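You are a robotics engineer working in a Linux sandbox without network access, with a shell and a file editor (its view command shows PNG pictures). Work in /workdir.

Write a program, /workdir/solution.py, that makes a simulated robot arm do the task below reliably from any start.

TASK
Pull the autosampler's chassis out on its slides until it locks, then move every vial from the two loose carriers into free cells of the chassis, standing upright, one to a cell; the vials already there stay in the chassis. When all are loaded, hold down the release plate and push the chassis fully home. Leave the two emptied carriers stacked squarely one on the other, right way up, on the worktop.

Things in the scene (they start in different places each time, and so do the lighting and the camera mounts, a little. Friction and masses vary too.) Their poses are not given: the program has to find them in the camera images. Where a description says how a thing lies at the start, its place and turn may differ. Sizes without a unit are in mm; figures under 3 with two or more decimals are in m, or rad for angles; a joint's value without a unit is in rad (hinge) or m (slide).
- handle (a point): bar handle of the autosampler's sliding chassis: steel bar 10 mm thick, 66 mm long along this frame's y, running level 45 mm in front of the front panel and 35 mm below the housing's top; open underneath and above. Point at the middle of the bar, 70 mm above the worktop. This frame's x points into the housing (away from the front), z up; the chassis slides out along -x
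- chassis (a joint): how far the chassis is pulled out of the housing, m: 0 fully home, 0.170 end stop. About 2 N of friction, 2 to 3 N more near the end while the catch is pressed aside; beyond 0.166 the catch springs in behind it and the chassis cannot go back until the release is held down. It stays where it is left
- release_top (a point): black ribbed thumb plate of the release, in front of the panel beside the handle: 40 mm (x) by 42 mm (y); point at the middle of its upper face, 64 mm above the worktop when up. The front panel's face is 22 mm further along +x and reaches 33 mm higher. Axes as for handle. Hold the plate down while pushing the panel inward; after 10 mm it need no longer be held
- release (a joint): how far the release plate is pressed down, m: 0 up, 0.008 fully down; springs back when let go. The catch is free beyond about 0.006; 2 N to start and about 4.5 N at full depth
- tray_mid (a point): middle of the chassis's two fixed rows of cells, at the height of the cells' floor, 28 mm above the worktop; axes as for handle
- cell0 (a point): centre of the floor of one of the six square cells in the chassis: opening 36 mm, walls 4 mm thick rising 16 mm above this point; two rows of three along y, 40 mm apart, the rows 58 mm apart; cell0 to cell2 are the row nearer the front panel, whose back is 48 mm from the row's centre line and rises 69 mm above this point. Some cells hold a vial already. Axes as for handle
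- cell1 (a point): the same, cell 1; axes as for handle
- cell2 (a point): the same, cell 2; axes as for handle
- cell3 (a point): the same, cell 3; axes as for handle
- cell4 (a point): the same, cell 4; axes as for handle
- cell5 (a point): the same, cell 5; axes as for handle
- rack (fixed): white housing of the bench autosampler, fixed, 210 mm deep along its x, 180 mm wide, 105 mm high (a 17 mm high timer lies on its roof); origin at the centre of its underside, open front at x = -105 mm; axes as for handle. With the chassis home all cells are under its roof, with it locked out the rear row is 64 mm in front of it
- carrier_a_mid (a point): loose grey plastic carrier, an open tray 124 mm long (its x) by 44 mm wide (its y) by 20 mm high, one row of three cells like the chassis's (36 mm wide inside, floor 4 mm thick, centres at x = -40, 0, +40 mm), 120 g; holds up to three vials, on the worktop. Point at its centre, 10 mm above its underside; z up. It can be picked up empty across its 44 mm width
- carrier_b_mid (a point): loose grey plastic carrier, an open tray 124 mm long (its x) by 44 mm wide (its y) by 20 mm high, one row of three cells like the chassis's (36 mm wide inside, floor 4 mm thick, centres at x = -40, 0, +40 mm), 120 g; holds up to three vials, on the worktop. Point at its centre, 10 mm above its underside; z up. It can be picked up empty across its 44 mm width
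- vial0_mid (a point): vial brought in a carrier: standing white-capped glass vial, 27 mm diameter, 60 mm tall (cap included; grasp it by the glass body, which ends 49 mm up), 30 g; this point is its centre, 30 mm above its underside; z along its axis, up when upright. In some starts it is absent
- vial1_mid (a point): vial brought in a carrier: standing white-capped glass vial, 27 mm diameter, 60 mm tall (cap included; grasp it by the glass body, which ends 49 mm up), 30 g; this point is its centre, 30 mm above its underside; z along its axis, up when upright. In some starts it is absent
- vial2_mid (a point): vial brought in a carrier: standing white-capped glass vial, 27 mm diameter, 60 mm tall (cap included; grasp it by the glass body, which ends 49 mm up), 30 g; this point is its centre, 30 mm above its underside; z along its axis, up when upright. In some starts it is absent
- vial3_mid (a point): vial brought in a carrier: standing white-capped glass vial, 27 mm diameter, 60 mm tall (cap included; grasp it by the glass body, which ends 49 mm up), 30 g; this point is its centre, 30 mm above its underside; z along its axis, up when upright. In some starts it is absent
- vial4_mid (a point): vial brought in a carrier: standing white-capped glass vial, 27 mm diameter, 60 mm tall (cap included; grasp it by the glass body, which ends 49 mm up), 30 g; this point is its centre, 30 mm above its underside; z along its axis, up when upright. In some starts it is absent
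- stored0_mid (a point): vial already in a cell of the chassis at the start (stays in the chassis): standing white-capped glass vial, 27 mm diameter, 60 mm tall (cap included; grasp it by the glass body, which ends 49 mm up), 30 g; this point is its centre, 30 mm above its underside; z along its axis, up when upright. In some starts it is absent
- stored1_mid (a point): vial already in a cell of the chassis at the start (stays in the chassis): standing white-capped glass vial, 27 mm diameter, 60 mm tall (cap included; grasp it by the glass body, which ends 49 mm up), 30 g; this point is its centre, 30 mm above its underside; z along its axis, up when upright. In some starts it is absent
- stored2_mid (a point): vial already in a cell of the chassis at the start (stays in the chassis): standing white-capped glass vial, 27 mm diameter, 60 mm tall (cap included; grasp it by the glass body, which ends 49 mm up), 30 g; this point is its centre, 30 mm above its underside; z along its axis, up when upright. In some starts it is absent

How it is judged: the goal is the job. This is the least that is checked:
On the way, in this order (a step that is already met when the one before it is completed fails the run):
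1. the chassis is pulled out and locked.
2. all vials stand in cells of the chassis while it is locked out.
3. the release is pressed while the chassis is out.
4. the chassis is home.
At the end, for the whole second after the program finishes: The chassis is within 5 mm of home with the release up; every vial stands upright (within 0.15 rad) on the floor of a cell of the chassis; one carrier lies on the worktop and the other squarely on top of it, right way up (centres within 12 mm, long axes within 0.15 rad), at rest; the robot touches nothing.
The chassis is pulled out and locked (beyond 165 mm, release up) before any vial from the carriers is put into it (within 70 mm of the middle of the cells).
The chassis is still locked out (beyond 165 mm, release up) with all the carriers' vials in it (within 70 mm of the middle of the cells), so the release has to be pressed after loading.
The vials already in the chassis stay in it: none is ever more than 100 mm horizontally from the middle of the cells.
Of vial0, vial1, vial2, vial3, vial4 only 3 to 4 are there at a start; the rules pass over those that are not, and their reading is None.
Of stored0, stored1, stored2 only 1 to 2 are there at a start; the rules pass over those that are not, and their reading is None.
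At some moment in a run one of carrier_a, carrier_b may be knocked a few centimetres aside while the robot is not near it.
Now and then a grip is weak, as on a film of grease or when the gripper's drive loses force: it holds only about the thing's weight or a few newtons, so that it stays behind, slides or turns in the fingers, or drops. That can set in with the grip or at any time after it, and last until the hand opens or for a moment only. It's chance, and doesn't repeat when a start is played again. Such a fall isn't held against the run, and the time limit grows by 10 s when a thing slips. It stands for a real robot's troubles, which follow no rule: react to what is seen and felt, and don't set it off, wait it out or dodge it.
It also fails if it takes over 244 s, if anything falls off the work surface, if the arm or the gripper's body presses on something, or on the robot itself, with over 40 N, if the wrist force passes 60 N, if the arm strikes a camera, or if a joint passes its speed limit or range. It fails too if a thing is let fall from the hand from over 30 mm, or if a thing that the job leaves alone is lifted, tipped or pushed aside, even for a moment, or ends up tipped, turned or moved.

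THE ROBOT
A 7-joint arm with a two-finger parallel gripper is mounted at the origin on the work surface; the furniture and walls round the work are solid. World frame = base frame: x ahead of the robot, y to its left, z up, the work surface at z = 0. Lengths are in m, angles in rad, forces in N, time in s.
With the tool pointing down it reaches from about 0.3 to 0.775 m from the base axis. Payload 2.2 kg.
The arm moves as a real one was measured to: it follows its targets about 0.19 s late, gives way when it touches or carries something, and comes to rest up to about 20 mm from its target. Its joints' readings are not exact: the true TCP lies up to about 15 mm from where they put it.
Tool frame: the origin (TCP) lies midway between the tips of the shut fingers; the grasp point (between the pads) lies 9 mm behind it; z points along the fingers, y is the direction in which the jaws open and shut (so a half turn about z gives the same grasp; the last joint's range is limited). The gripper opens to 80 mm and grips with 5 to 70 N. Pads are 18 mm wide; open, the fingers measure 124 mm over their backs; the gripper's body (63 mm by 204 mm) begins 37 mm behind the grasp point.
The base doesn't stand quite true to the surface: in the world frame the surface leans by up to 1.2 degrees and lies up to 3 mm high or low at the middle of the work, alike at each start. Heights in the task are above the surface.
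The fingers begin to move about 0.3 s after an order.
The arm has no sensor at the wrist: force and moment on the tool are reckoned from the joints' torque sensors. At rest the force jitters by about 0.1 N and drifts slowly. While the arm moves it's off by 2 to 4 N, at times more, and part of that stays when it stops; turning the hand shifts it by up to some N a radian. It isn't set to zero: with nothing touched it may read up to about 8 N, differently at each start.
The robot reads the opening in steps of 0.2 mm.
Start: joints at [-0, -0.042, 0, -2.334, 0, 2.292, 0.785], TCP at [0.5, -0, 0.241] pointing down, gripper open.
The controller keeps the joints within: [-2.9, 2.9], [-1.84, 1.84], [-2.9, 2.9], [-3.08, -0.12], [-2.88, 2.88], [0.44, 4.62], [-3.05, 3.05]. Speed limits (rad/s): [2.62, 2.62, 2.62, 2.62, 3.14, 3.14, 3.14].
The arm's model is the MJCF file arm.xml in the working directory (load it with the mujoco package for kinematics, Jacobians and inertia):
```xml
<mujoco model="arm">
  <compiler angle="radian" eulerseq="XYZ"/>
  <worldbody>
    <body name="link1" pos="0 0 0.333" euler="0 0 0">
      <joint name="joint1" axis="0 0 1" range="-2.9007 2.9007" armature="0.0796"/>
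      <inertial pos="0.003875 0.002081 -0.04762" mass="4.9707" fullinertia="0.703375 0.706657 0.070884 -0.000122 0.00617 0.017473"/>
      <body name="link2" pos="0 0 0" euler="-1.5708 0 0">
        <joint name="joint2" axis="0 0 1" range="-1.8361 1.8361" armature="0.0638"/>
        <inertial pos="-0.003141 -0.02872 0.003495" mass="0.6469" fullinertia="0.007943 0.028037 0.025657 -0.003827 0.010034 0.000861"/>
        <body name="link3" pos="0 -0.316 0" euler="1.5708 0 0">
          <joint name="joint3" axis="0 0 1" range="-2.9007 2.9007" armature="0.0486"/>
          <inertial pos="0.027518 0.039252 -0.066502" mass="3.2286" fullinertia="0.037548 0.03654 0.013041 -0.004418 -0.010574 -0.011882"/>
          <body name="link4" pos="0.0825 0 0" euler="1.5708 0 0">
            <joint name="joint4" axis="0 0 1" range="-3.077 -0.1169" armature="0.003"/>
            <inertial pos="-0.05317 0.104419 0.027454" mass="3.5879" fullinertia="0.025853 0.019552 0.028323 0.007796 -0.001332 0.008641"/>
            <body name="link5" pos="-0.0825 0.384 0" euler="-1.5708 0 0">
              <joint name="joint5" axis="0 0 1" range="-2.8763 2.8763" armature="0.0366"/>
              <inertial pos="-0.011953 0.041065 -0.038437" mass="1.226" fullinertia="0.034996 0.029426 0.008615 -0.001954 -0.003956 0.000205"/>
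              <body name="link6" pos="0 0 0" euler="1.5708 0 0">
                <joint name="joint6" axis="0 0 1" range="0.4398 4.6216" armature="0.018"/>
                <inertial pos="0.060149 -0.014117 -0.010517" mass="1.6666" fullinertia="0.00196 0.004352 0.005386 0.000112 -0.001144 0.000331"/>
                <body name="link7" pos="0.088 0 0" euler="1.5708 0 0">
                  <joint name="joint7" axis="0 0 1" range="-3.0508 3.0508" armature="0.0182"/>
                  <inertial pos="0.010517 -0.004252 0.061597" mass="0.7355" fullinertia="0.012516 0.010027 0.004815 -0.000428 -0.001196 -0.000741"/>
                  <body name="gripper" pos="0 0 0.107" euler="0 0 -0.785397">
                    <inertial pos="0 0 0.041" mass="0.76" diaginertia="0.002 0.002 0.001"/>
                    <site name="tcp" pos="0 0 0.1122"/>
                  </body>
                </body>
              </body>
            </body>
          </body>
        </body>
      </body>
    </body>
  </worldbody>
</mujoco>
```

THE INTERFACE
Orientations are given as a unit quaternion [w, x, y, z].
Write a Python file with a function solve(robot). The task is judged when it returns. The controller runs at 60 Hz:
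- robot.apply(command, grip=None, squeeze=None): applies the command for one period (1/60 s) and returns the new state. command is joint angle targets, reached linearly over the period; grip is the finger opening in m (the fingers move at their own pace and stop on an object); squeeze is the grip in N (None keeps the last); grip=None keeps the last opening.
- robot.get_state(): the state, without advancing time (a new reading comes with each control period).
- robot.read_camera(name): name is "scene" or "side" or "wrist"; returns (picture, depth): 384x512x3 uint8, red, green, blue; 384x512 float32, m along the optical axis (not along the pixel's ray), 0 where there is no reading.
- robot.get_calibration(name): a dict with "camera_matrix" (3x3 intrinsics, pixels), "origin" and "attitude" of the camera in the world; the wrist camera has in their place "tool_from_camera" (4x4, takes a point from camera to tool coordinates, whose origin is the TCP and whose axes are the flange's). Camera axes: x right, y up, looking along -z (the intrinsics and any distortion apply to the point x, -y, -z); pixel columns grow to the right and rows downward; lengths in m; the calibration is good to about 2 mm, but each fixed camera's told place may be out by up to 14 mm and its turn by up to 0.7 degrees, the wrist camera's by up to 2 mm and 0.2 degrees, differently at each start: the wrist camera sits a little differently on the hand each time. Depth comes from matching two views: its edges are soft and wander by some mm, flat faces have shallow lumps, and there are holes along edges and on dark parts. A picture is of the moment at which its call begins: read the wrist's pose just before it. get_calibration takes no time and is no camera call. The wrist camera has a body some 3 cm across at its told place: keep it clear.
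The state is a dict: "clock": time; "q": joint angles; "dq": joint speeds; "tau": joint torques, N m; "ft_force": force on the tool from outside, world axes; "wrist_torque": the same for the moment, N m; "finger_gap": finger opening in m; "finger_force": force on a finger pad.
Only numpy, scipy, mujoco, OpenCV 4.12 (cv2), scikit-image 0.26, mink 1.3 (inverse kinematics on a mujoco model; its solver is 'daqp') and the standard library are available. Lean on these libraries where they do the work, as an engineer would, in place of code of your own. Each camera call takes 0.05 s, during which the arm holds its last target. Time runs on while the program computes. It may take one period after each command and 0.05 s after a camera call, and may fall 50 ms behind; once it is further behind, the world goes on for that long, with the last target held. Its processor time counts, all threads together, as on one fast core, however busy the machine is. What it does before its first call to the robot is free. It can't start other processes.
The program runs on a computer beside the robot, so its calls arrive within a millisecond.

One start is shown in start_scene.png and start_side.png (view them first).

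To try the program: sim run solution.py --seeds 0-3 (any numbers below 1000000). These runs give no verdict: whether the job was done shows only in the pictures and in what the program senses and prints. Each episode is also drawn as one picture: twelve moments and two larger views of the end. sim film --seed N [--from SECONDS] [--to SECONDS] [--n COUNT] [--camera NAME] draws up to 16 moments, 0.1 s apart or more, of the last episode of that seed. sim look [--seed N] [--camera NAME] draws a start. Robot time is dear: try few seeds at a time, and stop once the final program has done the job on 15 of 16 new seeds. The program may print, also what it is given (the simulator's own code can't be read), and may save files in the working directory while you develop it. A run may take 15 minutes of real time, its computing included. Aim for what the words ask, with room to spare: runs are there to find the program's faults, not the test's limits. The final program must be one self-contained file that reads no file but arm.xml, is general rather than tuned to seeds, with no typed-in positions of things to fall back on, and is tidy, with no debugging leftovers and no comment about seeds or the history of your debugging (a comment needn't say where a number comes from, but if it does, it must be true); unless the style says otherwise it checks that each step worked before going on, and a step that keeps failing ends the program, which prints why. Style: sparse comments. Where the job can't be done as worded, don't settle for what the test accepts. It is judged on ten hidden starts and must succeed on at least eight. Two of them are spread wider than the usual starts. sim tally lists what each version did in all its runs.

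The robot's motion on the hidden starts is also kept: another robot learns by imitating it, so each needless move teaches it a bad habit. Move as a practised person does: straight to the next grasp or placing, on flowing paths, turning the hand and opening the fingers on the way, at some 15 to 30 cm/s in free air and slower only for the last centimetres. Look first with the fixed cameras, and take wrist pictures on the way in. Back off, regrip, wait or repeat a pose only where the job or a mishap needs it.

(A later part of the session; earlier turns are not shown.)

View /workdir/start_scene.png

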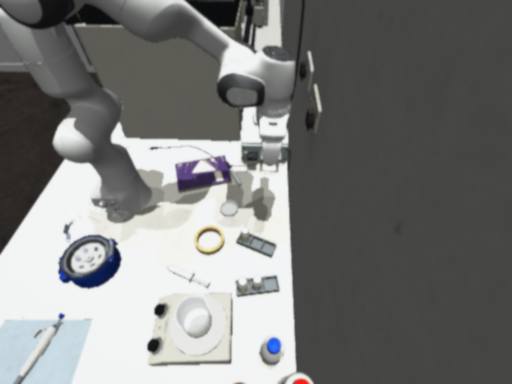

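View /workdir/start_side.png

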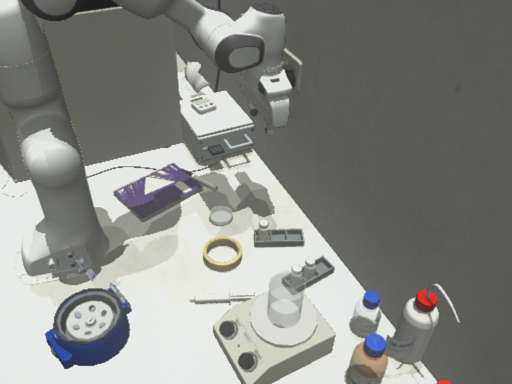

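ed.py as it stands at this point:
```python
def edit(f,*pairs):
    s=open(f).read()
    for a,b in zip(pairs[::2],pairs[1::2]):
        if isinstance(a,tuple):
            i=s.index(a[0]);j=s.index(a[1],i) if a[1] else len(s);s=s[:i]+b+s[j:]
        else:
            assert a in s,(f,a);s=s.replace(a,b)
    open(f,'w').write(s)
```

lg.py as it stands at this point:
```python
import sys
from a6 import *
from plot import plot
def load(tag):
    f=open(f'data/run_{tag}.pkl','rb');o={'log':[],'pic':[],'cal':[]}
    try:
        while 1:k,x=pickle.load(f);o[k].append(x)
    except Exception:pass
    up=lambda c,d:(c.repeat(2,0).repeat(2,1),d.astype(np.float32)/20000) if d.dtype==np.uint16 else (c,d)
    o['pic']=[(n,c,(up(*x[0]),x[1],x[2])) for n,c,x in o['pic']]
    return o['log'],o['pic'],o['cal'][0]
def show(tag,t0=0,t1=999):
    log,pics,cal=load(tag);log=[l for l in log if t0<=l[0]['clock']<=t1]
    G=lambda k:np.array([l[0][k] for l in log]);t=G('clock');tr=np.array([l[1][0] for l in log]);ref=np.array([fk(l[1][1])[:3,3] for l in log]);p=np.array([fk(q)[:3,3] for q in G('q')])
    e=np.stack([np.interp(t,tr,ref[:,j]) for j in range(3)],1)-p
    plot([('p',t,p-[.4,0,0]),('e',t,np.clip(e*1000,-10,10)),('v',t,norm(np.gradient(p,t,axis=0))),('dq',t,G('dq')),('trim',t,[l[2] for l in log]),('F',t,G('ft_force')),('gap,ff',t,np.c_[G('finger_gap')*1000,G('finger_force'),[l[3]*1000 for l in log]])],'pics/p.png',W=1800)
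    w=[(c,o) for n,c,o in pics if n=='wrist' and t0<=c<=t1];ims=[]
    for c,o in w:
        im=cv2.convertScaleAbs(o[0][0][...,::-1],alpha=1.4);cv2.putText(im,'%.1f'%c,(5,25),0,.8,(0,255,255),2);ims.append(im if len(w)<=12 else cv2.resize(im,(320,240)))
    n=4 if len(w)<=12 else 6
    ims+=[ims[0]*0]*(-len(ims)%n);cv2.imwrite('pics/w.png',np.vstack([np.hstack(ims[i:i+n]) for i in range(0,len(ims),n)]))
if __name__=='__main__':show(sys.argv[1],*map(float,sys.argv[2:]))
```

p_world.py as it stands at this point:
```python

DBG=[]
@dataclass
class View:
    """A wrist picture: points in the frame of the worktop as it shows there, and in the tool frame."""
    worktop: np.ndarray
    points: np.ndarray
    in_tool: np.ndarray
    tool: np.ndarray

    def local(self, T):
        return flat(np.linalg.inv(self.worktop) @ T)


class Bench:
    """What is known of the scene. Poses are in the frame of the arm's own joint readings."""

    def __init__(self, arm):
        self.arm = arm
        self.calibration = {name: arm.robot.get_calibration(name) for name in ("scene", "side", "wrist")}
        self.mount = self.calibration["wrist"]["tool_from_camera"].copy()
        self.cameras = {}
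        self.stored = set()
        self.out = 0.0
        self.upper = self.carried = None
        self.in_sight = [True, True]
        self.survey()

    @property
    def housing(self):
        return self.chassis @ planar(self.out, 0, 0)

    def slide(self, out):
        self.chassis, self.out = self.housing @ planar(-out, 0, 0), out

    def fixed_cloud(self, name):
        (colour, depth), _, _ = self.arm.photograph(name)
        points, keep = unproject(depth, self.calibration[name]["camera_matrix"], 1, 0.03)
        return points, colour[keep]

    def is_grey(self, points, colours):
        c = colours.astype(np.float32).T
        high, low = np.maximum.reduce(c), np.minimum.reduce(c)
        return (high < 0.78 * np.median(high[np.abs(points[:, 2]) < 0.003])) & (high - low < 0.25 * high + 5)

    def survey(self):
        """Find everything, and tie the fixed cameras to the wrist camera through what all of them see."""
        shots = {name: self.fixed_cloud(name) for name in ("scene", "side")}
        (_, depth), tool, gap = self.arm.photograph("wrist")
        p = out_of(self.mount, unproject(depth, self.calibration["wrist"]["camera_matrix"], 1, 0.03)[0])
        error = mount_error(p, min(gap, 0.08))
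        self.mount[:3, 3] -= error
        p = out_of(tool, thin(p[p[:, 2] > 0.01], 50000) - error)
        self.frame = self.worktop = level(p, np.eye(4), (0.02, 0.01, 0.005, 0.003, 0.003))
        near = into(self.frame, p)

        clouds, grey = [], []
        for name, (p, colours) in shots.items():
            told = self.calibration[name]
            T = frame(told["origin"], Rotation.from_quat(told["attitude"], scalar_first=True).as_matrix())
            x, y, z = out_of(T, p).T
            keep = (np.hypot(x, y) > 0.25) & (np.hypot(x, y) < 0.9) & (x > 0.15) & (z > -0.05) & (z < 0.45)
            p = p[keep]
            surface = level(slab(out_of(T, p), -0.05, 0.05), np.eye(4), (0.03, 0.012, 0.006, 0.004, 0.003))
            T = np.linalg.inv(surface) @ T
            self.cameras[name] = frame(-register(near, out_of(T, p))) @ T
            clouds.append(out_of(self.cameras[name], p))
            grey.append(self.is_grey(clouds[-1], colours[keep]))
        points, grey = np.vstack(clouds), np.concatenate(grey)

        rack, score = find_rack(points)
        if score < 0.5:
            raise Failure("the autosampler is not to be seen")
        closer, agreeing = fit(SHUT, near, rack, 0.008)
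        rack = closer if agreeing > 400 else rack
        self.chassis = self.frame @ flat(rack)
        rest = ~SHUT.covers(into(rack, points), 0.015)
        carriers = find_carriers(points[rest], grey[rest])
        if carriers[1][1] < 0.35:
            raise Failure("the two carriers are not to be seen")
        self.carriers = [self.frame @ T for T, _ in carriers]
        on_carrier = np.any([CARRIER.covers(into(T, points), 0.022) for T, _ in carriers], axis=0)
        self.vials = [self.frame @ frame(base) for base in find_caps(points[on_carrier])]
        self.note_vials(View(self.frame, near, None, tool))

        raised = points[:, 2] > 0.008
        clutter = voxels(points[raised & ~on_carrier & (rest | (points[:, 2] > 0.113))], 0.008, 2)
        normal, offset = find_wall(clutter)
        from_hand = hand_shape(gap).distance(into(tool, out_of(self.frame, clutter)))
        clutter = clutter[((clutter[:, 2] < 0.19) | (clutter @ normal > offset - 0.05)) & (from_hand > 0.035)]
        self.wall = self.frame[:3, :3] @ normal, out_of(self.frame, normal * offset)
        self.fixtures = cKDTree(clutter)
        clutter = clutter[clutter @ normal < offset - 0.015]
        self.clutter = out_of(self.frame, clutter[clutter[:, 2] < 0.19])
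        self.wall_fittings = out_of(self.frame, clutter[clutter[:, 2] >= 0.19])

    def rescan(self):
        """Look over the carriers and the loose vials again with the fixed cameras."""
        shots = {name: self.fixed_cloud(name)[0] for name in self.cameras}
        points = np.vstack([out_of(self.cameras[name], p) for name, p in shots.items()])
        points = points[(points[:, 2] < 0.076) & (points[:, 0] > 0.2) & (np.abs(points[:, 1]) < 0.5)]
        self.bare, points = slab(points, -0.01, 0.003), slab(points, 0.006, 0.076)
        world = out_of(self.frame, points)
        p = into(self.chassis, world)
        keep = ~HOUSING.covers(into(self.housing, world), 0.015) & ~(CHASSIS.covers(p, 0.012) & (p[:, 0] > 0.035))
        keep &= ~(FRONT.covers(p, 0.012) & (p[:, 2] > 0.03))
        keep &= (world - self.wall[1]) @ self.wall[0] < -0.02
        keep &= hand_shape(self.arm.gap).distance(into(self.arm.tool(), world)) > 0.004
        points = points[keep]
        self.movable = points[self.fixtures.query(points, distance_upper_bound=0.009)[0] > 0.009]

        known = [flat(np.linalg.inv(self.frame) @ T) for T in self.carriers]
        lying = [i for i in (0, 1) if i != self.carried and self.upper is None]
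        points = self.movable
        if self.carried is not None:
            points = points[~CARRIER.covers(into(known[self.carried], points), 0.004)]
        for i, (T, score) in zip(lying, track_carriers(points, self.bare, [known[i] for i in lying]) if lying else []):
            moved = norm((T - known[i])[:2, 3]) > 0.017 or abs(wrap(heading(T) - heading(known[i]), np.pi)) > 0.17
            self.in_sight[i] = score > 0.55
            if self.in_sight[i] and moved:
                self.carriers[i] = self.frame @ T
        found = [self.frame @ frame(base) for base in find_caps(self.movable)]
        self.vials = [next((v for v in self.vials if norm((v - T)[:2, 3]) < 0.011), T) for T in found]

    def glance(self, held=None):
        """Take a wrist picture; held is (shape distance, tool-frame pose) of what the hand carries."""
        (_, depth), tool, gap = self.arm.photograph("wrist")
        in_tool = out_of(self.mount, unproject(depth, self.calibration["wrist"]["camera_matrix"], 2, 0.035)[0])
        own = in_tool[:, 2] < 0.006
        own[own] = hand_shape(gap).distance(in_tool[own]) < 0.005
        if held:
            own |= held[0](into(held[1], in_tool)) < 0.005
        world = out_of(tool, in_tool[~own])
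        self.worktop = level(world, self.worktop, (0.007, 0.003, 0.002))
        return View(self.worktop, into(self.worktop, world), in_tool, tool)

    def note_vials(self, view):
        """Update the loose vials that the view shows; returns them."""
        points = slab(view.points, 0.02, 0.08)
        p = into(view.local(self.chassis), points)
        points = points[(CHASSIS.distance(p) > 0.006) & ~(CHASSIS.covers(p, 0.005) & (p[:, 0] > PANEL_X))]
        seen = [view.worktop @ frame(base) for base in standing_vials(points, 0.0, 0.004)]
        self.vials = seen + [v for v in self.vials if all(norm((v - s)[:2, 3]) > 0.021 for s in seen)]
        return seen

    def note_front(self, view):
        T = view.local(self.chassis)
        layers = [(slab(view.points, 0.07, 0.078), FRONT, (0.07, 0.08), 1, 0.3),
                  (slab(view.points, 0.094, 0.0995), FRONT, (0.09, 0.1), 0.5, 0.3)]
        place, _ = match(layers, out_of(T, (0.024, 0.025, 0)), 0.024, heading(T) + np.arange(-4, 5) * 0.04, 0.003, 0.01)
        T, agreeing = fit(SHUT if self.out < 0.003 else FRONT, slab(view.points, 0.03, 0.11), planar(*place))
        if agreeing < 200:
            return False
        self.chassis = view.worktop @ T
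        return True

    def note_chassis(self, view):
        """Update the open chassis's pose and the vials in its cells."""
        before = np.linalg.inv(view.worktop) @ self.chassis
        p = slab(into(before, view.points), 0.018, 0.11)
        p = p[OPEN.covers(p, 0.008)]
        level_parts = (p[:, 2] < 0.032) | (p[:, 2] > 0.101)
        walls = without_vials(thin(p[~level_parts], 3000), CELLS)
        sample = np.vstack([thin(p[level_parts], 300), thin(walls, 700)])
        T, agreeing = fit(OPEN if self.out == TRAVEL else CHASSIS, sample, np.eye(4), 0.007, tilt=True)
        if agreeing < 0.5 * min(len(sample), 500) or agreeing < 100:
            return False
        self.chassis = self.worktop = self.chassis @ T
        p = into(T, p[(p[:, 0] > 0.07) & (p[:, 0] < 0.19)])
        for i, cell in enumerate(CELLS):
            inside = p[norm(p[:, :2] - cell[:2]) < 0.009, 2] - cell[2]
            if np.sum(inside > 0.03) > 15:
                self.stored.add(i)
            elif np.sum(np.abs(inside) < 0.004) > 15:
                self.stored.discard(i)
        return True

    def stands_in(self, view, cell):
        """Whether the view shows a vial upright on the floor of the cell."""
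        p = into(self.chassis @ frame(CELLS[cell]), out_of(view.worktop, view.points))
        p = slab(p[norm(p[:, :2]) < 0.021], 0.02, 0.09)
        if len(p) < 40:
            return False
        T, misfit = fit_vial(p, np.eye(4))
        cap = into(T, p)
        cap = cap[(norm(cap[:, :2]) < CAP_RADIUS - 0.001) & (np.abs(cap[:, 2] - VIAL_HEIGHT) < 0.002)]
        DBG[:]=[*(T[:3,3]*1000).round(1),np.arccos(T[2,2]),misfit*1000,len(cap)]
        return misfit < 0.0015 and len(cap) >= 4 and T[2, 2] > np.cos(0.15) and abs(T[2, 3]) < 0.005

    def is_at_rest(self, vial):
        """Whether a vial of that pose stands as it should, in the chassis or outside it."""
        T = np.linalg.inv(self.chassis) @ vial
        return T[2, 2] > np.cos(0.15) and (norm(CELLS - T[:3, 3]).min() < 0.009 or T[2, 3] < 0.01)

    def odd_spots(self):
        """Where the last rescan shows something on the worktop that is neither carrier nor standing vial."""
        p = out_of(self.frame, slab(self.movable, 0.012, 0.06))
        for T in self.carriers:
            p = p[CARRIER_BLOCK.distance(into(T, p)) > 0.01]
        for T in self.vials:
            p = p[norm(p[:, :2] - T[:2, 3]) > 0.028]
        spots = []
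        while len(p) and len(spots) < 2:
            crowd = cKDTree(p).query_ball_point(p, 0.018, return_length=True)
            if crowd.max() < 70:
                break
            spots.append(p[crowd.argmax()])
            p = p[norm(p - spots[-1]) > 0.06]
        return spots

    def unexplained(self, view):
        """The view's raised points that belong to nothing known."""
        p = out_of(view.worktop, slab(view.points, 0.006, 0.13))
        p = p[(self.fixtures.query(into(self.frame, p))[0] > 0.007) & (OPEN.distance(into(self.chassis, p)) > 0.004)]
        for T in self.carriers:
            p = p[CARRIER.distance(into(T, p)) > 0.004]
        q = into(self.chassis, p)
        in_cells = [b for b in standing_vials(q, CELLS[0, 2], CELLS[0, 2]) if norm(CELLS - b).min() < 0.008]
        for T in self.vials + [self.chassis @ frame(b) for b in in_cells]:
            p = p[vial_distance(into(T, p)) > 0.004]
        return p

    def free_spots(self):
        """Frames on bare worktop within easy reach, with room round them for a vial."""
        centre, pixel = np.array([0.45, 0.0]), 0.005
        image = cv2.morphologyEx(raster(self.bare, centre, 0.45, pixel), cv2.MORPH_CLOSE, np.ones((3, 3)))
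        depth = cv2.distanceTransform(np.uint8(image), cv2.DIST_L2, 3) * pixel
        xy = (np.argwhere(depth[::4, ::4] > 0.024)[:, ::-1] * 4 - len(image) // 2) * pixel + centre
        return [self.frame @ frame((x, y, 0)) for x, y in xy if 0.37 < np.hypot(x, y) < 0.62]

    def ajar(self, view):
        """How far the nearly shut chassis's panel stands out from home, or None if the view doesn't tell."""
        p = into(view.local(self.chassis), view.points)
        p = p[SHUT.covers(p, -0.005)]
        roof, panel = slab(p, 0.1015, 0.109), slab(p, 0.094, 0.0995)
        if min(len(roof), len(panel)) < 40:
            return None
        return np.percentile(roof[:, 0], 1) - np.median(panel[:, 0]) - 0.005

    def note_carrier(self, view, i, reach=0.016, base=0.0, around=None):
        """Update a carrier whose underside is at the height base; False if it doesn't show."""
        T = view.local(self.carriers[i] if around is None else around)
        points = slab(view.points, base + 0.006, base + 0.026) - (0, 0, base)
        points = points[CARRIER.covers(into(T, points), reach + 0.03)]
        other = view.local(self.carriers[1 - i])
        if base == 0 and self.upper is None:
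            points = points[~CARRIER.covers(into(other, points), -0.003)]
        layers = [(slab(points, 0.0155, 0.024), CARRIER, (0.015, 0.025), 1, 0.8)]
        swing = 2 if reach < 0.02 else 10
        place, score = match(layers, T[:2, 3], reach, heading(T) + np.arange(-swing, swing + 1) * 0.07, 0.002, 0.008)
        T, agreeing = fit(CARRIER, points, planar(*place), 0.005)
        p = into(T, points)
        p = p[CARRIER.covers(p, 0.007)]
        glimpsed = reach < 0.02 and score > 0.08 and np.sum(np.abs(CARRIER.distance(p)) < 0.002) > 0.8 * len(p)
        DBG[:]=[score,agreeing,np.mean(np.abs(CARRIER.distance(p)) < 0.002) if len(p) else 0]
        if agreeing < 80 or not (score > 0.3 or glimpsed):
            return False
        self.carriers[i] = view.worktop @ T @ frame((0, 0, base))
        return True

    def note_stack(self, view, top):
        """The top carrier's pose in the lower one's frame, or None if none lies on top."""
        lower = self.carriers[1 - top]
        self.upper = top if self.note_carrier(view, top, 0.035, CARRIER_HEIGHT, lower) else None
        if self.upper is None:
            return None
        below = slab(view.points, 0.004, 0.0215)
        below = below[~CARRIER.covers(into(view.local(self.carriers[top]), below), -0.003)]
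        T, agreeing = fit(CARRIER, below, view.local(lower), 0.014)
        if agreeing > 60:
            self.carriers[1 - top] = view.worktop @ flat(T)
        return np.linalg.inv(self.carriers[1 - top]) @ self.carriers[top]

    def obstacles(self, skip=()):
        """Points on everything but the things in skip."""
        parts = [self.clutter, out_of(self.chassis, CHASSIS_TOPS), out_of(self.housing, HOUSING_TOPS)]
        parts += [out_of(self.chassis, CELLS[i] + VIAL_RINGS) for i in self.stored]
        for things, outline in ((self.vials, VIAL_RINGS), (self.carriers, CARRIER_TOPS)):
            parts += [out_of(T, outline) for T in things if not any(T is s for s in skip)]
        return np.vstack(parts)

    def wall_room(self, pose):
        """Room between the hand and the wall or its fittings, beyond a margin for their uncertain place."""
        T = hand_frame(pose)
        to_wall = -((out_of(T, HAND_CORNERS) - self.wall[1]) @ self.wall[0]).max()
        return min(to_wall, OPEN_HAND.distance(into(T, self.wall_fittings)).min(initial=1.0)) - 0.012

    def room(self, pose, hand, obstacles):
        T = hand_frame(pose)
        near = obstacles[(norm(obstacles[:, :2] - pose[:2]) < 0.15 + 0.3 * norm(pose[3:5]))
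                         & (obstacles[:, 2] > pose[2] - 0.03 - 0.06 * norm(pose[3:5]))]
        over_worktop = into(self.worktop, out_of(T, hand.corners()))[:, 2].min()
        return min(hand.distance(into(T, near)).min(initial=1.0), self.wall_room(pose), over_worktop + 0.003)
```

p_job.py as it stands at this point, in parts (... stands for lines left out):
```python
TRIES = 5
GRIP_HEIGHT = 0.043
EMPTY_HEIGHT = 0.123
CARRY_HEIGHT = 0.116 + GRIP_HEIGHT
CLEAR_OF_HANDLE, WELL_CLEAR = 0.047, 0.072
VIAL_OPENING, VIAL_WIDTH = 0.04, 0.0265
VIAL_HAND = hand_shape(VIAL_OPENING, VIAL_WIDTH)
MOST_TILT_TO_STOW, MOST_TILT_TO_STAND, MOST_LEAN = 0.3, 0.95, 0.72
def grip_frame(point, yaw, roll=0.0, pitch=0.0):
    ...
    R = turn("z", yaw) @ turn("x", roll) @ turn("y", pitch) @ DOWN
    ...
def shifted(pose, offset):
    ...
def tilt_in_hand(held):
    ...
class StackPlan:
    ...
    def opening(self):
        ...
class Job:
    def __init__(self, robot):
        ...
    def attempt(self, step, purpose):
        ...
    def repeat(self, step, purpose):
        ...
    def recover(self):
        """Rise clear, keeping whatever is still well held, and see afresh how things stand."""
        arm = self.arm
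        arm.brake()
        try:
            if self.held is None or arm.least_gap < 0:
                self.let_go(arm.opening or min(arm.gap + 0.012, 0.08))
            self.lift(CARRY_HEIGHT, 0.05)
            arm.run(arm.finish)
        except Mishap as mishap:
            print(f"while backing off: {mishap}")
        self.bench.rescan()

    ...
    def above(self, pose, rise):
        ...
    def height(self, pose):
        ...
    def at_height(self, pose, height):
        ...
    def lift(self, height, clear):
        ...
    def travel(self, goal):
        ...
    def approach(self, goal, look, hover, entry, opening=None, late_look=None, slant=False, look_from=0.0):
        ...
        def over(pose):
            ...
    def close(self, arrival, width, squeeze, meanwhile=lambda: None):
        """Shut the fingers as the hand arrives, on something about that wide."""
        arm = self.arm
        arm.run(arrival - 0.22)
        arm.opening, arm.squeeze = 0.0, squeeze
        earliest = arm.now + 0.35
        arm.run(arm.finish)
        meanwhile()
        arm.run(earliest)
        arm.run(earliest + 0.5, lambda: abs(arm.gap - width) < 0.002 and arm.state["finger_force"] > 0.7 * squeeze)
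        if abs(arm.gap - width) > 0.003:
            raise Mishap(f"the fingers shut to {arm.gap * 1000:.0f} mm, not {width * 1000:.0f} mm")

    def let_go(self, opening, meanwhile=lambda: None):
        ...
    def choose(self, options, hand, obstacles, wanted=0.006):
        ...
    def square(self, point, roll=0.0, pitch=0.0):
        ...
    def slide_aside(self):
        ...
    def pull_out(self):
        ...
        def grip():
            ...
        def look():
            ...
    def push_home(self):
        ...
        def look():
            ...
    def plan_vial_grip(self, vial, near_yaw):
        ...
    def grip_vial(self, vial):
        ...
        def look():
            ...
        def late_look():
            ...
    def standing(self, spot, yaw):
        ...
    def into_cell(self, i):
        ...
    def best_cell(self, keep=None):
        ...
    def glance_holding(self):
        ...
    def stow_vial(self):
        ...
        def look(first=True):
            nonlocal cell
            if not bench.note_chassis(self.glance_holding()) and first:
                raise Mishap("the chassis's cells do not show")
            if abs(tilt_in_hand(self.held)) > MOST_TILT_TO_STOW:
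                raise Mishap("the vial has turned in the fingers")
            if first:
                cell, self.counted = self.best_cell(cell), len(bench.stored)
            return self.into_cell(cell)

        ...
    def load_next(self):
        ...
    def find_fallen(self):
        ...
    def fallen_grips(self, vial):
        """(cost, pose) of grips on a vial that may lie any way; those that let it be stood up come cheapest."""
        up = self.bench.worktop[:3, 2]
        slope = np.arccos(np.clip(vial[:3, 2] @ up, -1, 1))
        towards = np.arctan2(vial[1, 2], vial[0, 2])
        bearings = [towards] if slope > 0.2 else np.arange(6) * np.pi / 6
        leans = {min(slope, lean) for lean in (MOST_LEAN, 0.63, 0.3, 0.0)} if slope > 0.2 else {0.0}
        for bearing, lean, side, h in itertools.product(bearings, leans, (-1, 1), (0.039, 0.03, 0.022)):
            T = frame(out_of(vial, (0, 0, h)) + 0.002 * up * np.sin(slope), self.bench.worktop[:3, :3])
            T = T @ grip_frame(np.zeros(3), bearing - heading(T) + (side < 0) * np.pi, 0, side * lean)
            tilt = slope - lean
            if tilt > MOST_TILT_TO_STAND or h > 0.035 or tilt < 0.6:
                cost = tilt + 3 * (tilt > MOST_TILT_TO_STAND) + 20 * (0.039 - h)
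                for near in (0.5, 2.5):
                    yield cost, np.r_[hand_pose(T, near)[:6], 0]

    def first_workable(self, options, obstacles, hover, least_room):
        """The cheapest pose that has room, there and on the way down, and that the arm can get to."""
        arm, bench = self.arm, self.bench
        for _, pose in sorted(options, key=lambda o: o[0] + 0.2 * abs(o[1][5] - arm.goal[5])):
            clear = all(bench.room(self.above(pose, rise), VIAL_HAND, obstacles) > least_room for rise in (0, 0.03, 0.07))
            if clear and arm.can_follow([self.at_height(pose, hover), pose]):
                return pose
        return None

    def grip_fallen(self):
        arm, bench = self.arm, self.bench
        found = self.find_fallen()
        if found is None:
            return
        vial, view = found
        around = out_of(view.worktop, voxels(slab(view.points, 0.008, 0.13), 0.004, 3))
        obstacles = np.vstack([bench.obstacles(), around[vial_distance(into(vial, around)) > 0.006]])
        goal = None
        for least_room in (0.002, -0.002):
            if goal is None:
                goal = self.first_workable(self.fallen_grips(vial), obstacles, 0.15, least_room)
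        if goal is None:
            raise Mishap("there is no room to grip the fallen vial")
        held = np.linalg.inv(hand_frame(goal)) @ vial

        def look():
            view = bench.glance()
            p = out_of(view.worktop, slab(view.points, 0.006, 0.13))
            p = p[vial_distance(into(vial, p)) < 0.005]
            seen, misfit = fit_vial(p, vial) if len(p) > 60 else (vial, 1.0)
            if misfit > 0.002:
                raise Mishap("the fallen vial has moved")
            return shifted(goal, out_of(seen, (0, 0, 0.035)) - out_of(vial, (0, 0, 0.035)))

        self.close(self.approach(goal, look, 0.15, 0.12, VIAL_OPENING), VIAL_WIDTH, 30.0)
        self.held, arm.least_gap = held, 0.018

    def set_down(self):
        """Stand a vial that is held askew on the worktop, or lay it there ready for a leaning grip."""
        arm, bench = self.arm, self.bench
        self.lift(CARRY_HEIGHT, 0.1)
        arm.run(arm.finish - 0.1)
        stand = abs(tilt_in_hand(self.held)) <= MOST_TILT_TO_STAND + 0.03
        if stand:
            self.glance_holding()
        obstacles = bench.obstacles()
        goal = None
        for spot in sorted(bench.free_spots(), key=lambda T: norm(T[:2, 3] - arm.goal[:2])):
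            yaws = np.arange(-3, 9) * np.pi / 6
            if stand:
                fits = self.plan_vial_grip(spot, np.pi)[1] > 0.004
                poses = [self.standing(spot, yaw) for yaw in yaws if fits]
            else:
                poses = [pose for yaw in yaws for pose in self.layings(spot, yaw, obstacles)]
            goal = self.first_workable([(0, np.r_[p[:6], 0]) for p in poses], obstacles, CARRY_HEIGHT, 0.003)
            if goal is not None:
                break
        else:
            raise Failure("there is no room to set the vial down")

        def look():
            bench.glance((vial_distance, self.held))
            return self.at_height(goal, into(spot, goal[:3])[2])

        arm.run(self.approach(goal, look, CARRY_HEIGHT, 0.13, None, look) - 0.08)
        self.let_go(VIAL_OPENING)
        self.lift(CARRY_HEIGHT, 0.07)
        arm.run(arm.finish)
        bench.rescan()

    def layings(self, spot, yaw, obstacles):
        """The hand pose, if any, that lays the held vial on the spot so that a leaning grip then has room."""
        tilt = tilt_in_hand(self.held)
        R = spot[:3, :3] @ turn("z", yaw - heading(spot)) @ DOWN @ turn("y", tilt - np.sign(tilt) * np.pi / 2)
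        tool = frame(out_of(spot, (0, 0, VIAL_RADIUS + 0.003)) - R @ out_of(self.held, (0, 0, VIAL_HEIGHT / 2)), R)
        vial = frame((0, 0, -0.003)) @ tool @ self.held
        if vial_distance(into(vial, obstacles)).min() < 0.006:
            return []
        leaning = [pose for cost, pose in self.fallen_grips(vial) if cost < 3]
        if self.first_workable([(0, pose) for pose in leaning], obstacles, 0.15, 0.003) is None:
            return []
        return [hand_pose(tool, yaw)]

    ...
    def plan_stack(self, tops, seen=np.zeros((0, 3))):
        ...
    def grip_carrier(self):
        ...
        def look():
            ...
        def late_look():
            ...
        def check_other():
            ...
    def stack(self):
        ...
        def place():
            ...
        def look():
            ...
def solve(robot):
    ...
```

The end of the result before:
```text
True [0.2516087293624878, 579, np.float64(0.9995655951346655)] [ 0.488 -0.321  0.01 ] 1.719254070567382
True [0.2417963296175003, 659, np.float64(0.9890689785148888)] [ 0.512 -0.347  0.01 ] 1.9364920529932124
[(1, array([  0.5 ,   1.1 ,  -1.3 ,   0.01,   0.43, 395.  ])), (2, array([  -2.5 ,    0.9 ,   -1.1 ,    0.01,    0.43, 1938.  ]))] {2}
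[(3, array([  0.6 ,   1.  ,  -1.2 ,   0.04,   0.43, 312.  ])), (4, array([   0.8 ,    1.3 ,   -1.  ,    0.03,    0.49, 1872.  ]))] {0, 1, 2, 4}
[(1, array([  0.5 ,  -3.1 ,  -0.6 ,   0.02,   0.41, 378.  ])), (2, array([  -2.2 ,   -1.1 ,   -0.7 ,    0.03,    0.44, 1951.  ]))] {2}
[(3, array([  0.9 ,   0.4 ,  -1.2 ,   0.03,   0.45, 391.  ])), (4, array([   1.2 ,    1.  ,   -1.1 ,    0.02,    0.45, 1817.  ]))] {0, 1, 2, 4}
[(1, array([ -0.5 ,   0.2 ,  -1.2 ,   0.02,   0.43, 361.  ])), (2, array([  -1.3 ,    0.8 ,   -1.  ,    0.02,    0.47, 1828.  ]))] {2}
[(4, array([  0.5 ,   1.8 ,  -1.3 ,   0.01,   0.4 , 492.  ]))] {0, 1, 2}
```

```bash
cd /workdir; cat > p_inj.py <<'E'

_INJ={'n':0,'t':None,'done':False}
_solve2=solve
def solve(robot):
    rng=np.random.default_rng(int(abs(robot.get_calibration('side')['origin'][1])*1e9)%100000+SALT)
    which=rng.integers(0,3);delay=rng.uniform(*DELAY)
    st=getattr(Job,WHAT)
    def stow(self):
        if _INJ['n']==(which if WHAT=='stow_vial' else 0):_INJ['t']=self.arm.now+delay
        _INJ['n']+=1;return st(self)
    if WHAT=='stow_vial':Job.stow_vial=stow
    else:
        def gc(self):
            st(self)
            if _INJ['t'] is None:_INJ['t']=self.arm.now+delay
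        Job.grip_carrier=gc
    class Rb:
        def __getattr__(s,k):return getattr(robot,k)
        def apply(s,c,g=None,q=None):
            S=robot.get_state();t=S['clock']
            if _INJ['t'] and _INJ['t']-.3<t<_INJ['t']-.17:
                if not _INJ['done']:print('inject at %.1f (+%.2f)'%(t,delay));_INJ['done']=True
                g=S['finger_gap']+.006
            return robot.apply(c,g,q)
    _solve2(Rb())
E
cat > inj.sh <<'E'
cat p_head.py p_arm.py p_see.py p_world.py p_job.py p_log.py > inj.py; echo "WHAT='$2';DELAY=($3);SALT=${4:-0}" >> inj.py; cat p_inj.py >> inj.py
sim run inj.py --seeds $1 | tee last.txt | grep -v -e '^  printed' -e ' tag ' | sed 's/peaks (.*limit)//'
awk '/^seed [0-9]+:/{s=$2;sub(":","",s)} /^ +tag/{system("mv data/run_"$2".pkl data/run_"s".pkl; mv data/ev_"$2".txt data/ev_"s".txt")}' last.txt
E
bash inj.sh 52-55 stow_vial 0.5,1.6
```

```text
seed 52: ran (69.65 s, 1.92 s of it while the program computed)
  : {'wrist_N': 16.68, 'joint_speed': 0.68}
    inject at 20.6 (+0.71)
    21.3 s, trying to load the vials: the thing slipped out of the fingers
    stack 0 [ 0.    -0.02   0.005] 0.044 3.3129967517803323 2.673591486763212
    stacked [-0.001   0.0005  0.0184] -0.0056368055068800604
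seed 53: ran (49.28 s, 11.49 s of it while the program computed)
  : {'wrist_N': 12.3, 'joint_speed': 0.62}
    inject at 23.0 (+1.26)
    23.6 s, trying to load the vials: the thing slipped out of the fingers
    32.9 s, trying to load the vials: there is no room to grip the fallen vial
    34.0 s, trying to load the vials: there is no room to grip the fallen vial
    Stopped: there is no room to set the vial down
seed 54: ran (39.24 s, 2.98 s of it while the program computed)
  : {'wrist_N': 12.84, 'joint_speed': 0.62}
    inject at 23.0 (+1.02)
    23.6 s, trying to load the vials: the thing slipped out of the fingers
    33.1 s, trying to load the vials: there is no room to grip the fallen vial
    34.2 s, trying to load the vials: there is no room to grip the fallen vial
    35.2 s, trying to load the vials: there is no room to grip the fallen vial
    36.3 s, trying to load the vials: there is no room to grip the fallen vial
    37.4 s, trying to load the vials: there is no room to grip the fallen vial
    Stopped: could not load the vials in 5 tries
seed 55: ran (76.78 s, 2.17 s of it while the program computed)
  : {'wrist_N': 18.28, 'joint_speed': 0.65}
    inject at 23.7 (+1.53)
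    24.3 s, trying to load the vials: the thing slipped out of the fingers
    59.0 s, trying to load the vials: there is no room to grip the fallen vial
    stack 0 [0.    0.    0.005] 0.044 3.348287444941259 3.4537054709330883
    stacked [-0.0032  0.0007  0.0182] -0.006114333796321203
seed 52 drawn, picture: /workdir/pics/film_76_52.png
seed 53 drawn, picture: /workdir/pics/film_76_53.png
seed 54 drawn, picture: /workdir/pics/film_76_54.png
seed 55 drawn, picture: /workdir/pics/film_76_55.png
4 run
```

```bash
cd /workdir; python - <<'E'
from lg import *
rows=[]
for tag in (52,53,54,55):
    log,pics,cal=load(tag);w=[(c,o) for n,c,o in pics if n=='wrist' and c>(21 if tag==52 else 23.6)]
    ims=[]
    for c,o in w[:16]:
        im=cv2.resize(cv2.convertScaleAbs(o[0][0][...,::-1],alpha=1.4),(248,186));cv2.putText(im,'%d %.1f'%(tag,c),(5,18),0,.6,(0,255,255),2);ims.append(im)
    ims+=[ims[0]*0]*(16-len(ims));rows+=[np.hstack(ims[:8]),np.hstack(ims[8:])]
cv2.imwrite('pics/w.png',np.vstack(rows))
E
sim film --seed 52 --from 20.5 --to 58 --n 16 --camera side; grep odd_ data/ev_5[2-5].txt | cut -c1-200
```

View /workdir/pics/w.png

View /workdir/pics/part_0_52.png

```text
picture: /workdir/pics/part_2_52.png
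data/ev_52.txt: 22.00 odd_spots         4ms [array([ 0.5004, -0.2697,  0.0371])]
data/ev_52.txt: 28.39 odd_spots         0ms [array([ 0.505 , -0.293 ,  0.0325])]
data/ev_52.txt: 38.30 odd_spots         0ms [array([ 0.5232, -0.2362,  0.0334])]
data/ev_53.txt: 24.32 odd_spots         4ms [array([ 0.4804, -0.1095,  0.0323]), array([0.2246, 0.0519, 0.0121])]
data/ev_53.txt: 31.24 odd_spots         3ms [array([ 0.4797, -0.1001,  0.0282]), array([0.2217, 0.0561, 0.0103])]
data/ev_53.txt: 33.54 odd_spots         0ms [array([ 0.4801, -0.1049,  0.0285]), array([0.2214, 0.0567, 0.0095])]
data/ev_53.txt: 34.50 odd_spots         0ms [array([ 0.4812, -0.1081,  0.0308]), array([0.2239, 0.0506, 0.0098])]
data/ev_54.txt: 24.36 odd_spots         0ms [array([ 0.5266, -0.1871,  0.0517]), array([0.2286, 0.0755, 0.0082])]
data/ev_54.txt: 31.17 odd_spots         4ms [array([ 0.53  , -0.1854,  0.049 ])]
data/ev_54.txt: 33.65 odd_spots         0ms [array([ 0.5235, -0.1836,  0.0507])]
data/ev_54.txt: 34.73 odd_spots         4ms [array([ 0.5235, -0.1863,  0.0494]), array([0.2256, 0.0807, 0.0095])]
data/ev_54.txt: 35.77 odd_spots         0ms [array([ 0.5287, -0.182 ,  0.0508])]
data/ev_54.txt: 36.85 odd_spots         0ms [array([ 0.5257, -0.1819,  0.0518]), array([0.2257, 0.0721, 0.0092])]
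data/ev_55.txt: 25.04 odd_spots         4ms [array([ 0.4918, -0.1469,  0.0337])]
data/ev_55.txt: 32.84 odd_spots         4ms [array([ 0.4879, -0.1472,  0.035 ]), array([0.214 , 0.0893, 0.0103])]
data/ev_55.txt: 42.50 odd_spots         2ms [array([ 0.5347, -0.132 ,  0.0327]), array([0.2149, 0.0923, 0.0099])]
data/ev_55.txt: 54.61 odd_spots         4ms [array([0.2192, 0.0639, 0.012 ]), array([ 0.4918, -0.1114,  0.0479])]
```

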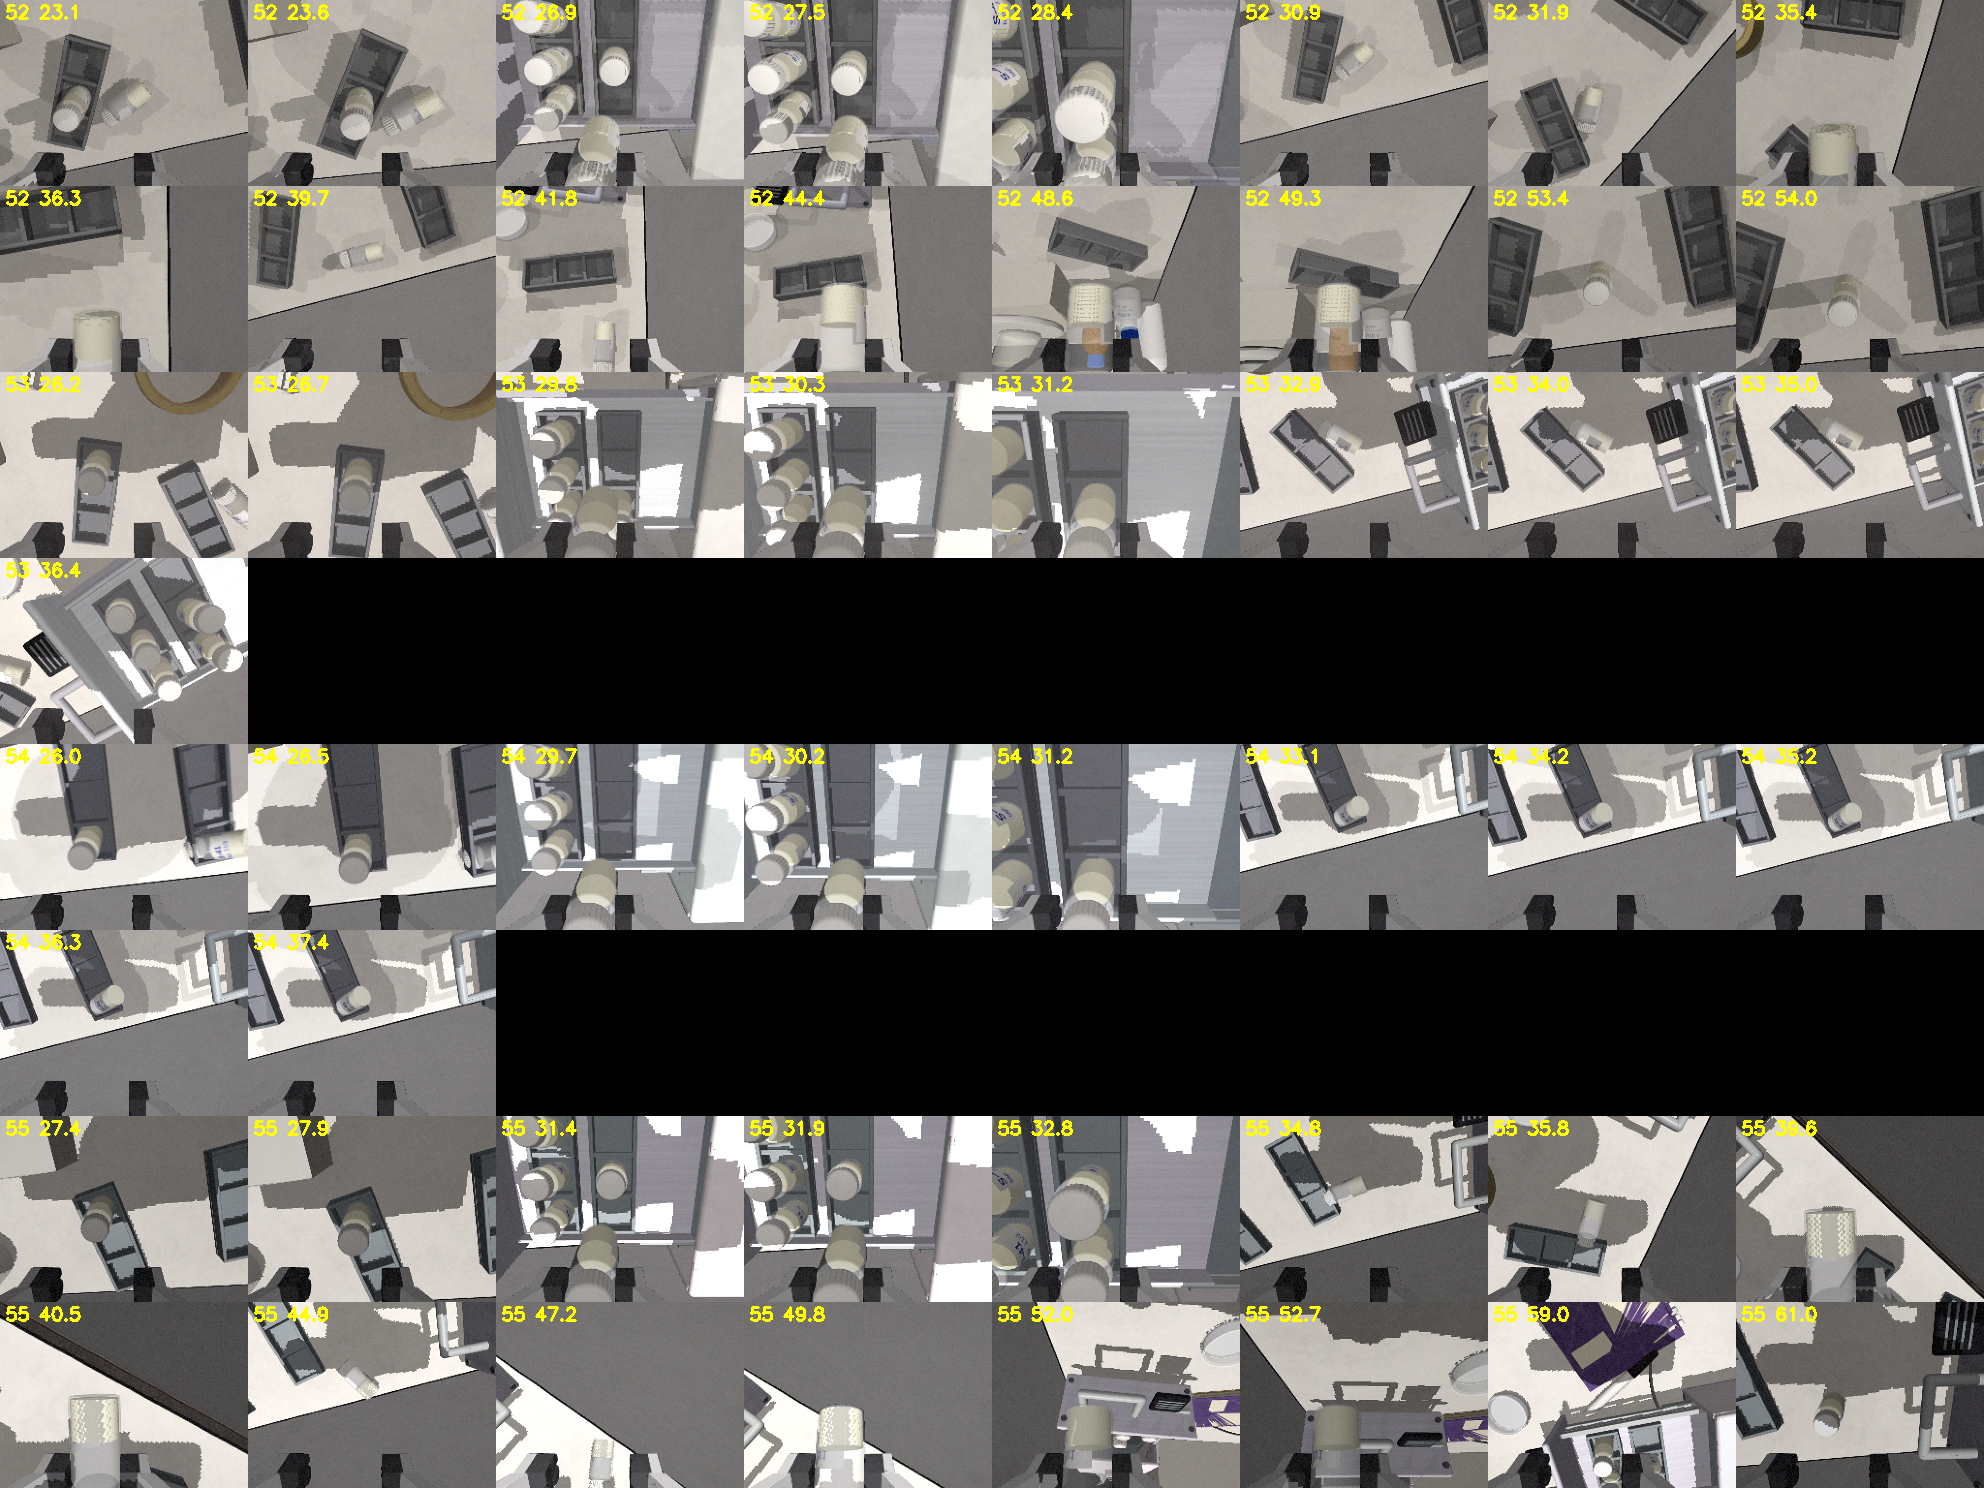

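```text
The path /workdir/pics/part_0_52.png does not exist. Please provide a valid path.
```

```bash
cd /workdir; python - <<'E'
from ed import edit
edit('p_world.py',("        q = into(self.chassis, p)\n        in_cells","        return p\n"),'''        standing = list(self.vials)
        for cell in CELLS:
            T = self.chassis @ frame(cell)
            near = p[vial_distance(into(T, p)) < 0.007]
            if len(near) > 20:
                T, misfit = fit_vial(near, T)
                if misfit < 0.0015 and self.is_at_rest(T):
                    standing.append(T)
        for T in standing:
            p = p[vial_distance(into(T, p)) > 0.005]
''',"        for T in self.carriers:\n            p = p[CARRIER_BLOCK","        p = p[norm(p[:, :2]) > 0.29]\n        for T in self.carriers:\n            p = p[CARRIER_BLOCK")
edit('p_job.py',("        bearings = [towards]","    def first_workable"),'''        # A vial that the jaws meet a little askew comes square as they shut; a steep one may be met any way.
        askew = np.arange(-4, 5) * 0.35 if np.sin(slope) < 0.5 else (0.0, -0.3, 0.3)
        leans = {min(slope, lean) for lean in (MOST_LEAN, 0.63, 0.3, 0.0)}
        for off, lean, side, h in itertools.product(askew, leans, (-1, 1), (0.039, 0.028, 0.017)):
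            T = frame(out_of(vial, (0, 0, h)) + 0.002 * up * np.sin(slope), self.bench.worktop[:3, :3])
            T = T @ grip_frame(np.zeros(3), towards + off - heading(T) + (side < 0) * np.pi, 0, side * lean)
            tilt = slope - lean
            if tilt > MOST_TILT_TO_STAND or h > 0.035:
                cost = tilt + 3 * (tilt > MOST_TILT_TO_STAND) + 10 * (0.039 - h) + 4 * abs(off) * np.sin(slope)
                for yaw in {round(hand_pose(T, near)[5], 6) for near in (0.5, 2.5)}:
                    yield cost, np.r_[hand_pose(T, yaw)[:6], 0]

''',"        self.held, arm.least_gap = held, 0.018\n",'''        self.held, arm.least_gap = held, 0.018
''',"        held = np.linalg.inv(hand_frame(goal)) @ vial\n",'''        seen = np.linalg.inv(hand_frame(goal)) @ vial
        along = (np.array((0, 0, -PAD)) - seen[:3, 3]) @ seen[:3, 2]
        held = frame((0, 0, -PAD), turn("y", np.pi - tilt_in_hand(seen))) @ frame((0, 0, -along))
''',"            seen, misfit = fit_vial(p, vial) if","            now, misfit = fit_vial(p, vial) if","out_of(seen, (0, 0, 0.035)) - out_of(vial, (0, 0, 0.035))","out_of(now, (0, 0, along)) - out_of(vial, (0, 0, along))",
'''        stand = abs(tilt_in_hand(self.held)) <= MOST_TILT_TO_STAND + 0.03
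        if stand:
            self.glance_holding()
''','''        self.glance_holding()
        stand = abs(tilt_in_hand(self.held)) <= MOST_TILT_TO_STAND + 0.05
''','''        arm.run(arm.finish)
        bench.rescan()

    def layings''','''        if stand:
            bench.vials.append(spot)
        else:
            arm.run(arm.finish)
            bench.rescan()

    def layings''',
("        R = spot[:3, :3] @ turn(\"z\", yaw - heading(spot)) @ DOWN @ turn(\"y\", tilt - np.sign","        if vial_distance(into(vial, obstacles))"),'''        lean = np.clip(tilt - np.sign(tilt) * np.pi / 2, -MOST_LEAN, MOST_LEAN)
        R = spot[:3, :3] @ turn("z", yaw - heading(spot)) @ DOWN @ turn("y", lean)
        up, axis = spot[:3, 2], R @ self.held[:3, 2]
        rise = abs(axis @ up)
        middle = spot[:3, 3] + up * (rise * VIAL_HEIGHT / 2 + np.sqrt(1 - rise ** 2) * VIAL_RADIUS + 0.003)
        tool = frame(middle - R @ out_of(self.held, (0, 0, VIAL_HEIGHT / 2)), R)
        lying = planar(0, 0, np.arctan2(axis[1], axis[0]) - heading(spot), VIAL_RADIUS) @ frame((0, 0, 0), turn("y", np.pi / 2))
        vial = spot @ lying @ frame((0, 0, -VIAL_HEIGHT / 2))
''',"if cost < 3]","if cost < 1.2]")
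E
bash inj.sh 54,56-62 stow_vial 0.3,2.0
```

```text
seed 54: ran (40.25 s, 4.15 s of it while the program computed)
  : {'wrist_N': 12.2, 'joint_speed': 0.62}
    inject at 23.1 (+1.11)
    23.7 s, trying to load the vials: the thing slipped out of the fingers
    33.0 s, trying to load the vials: there is no room to grip the fallen vial
    34.2 s, trying to load the vials: there is no room to grip the fallen vial
    35.5 s, trying to load the vials: there is no room to grip the fallen vial
    36.8 s, trying to load the vials: there is no room to grip the fallen vial
    38.1 s, trying to load the vials: there is no room to grip the fallen vial
    Stopped: could not load the vials in 5 tries
seed 56: ran (33.03 s, 12.72 s of it while the program computed)
  : {'wrist_N': 13.17, 'joint_speed': 0.64}
    inject at 10.7 (+1.58)
    11.3 s, trying to load the vials: the thing slipped out of the fingers
    Stopped: there is no room to set the vial down
seed 57: ran (54.82 s, 3.1 s of it while the program computed)
  : {'wrist_N': 12.89, 'joint_speed': 0.63}
    inject at 16.3 (+0.70)
    16.9 s, trying to load the vials: the thing slipped out of the fingers
    28.0 s, trying to load the vials: there is no room to grip the fallen vial
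    34.1 s, trying to load the vials: a vial is nowhere to be seen
    40.7 s, trying to load the vials: a vial is nowhere to be seen
    47.3 s, trying to load the vials: a vial is nowhere to be seen
    53.0 s, trying to load the vials: there is no room to grip the fallen vial
    Stopped: could not load the vials in 5 tries
seed 58: ran (40.06 s, 3.94 s of it while the program computed)
  : {'wrist_N': 18.31, 'joint_speed': 0.81}
    inject at 23.0 (+1.12)
    23.7 s, trying to load the vials: the thing slipped out of the fingers
    33.0 s, trying to load the vials: there is no room to grip the fallen vial
    34.1 s, trying to load the vials: there is no room to grip the fallen vial
    35.4 s, trying to load the vials: there is no room to grip the fallen vial
    36.8 s, trying to load the vials: there is no room to grip the fallen vial
    38.0 s, trying to load the vials: there is no room to grip the fallen vial
    Stopped: could not load the vials in 5 tries
seed 59: ran (78.18 s, 1.97 s of it while the program computed)
  : {'wrist_N': 14.04, 'joint_speed': 0.64}
    inject at 10.5 (+1.17)
    11.2 s, trying to load the vials: the thing slipped out of the fingers
    stack 0 [0.    0.    0.005] 0.044 3.337944193073474 2.9829789045201656
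    stacked [-0.0015 -0.0002  0.0194] -0.005378270632088178
seed 60: ran (29.18 s, 4.0 s of it while the program computed)
  : {'wrist_N': 13.88, 'joint_speed': 0.67}
    inject at 20.1 (+1.67)
    20.8 s, trying to load the vials: the thing slipped out of the fingers
    22.6 s, trying to load the vials: there is no room to grip the fallen vial
    24.1 s, trying to load the vials: there is no room to grip the fallen vial
    25.5 s, trying to load the vials: there is no room to grip the fallen vial
    26.9 s, trying to load the vials: there is no room to grip the fallen vial
    Stopped: could not load the vials in 5 tries
seed 61: ran (43.35 s, 3.97 s of it while the program computed)
  : {'wrist_N': 11.95, 'joint_speed': 0.65}
    inject at 13.4 (+0.56)
    14.0 s, trying to load the vials: the thing slipped out of the fingers
    36.2 s, trying to load the vials: there is no room to grip the fallen vial
    37.5 s, trying to load the vials: there is no room to grip the fallen vial
    38.7 s, trying to load the vials: there is no room to grip the fallen vial
    40.0 s, trying to load the vials: there is no room to grip the fallen vial
    41.2 s, trying to load the vials: there is no room to grip the fallen vial
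    Stopped: could not load the vials in 5 tries
seed 62: ran (70.72 s, 2.82 s of it while the program computed)
  : {'wrist_N': 15.9, 'joint_speed': 0.61}
    inject at 22.4 (+0.89)
    23.0 s, trying to load the vials: the thing slipped out of the fingers
    stack 1 [0.    0.    0.005] 0.044 2.982687541738845 3.411814438536526
    stacked [-0.0003  0.0004  0.0205] -0.004357775912865458
seed 54 drawn, picture: /workdir/pics/film_84_54.png
seed 56 drawn, picture: /workdir/pics/film_84_56.png
seed 57 drawn, picture: /workdir/pics/film_84_57.png
seed 58 drawn, picture: /workdir/pics/film_84_58.png
seed 59 drawn, picture: /workdir/pics/film_84_59.png
seed 60 drawn, picture: /workdir/pics/film_84_60.png
seed 61 drawn, picture: /workdir/pics/film_84_61.png
seed 62 drawn, picture: /workdir/pics/film_84_62.png
8 run
```

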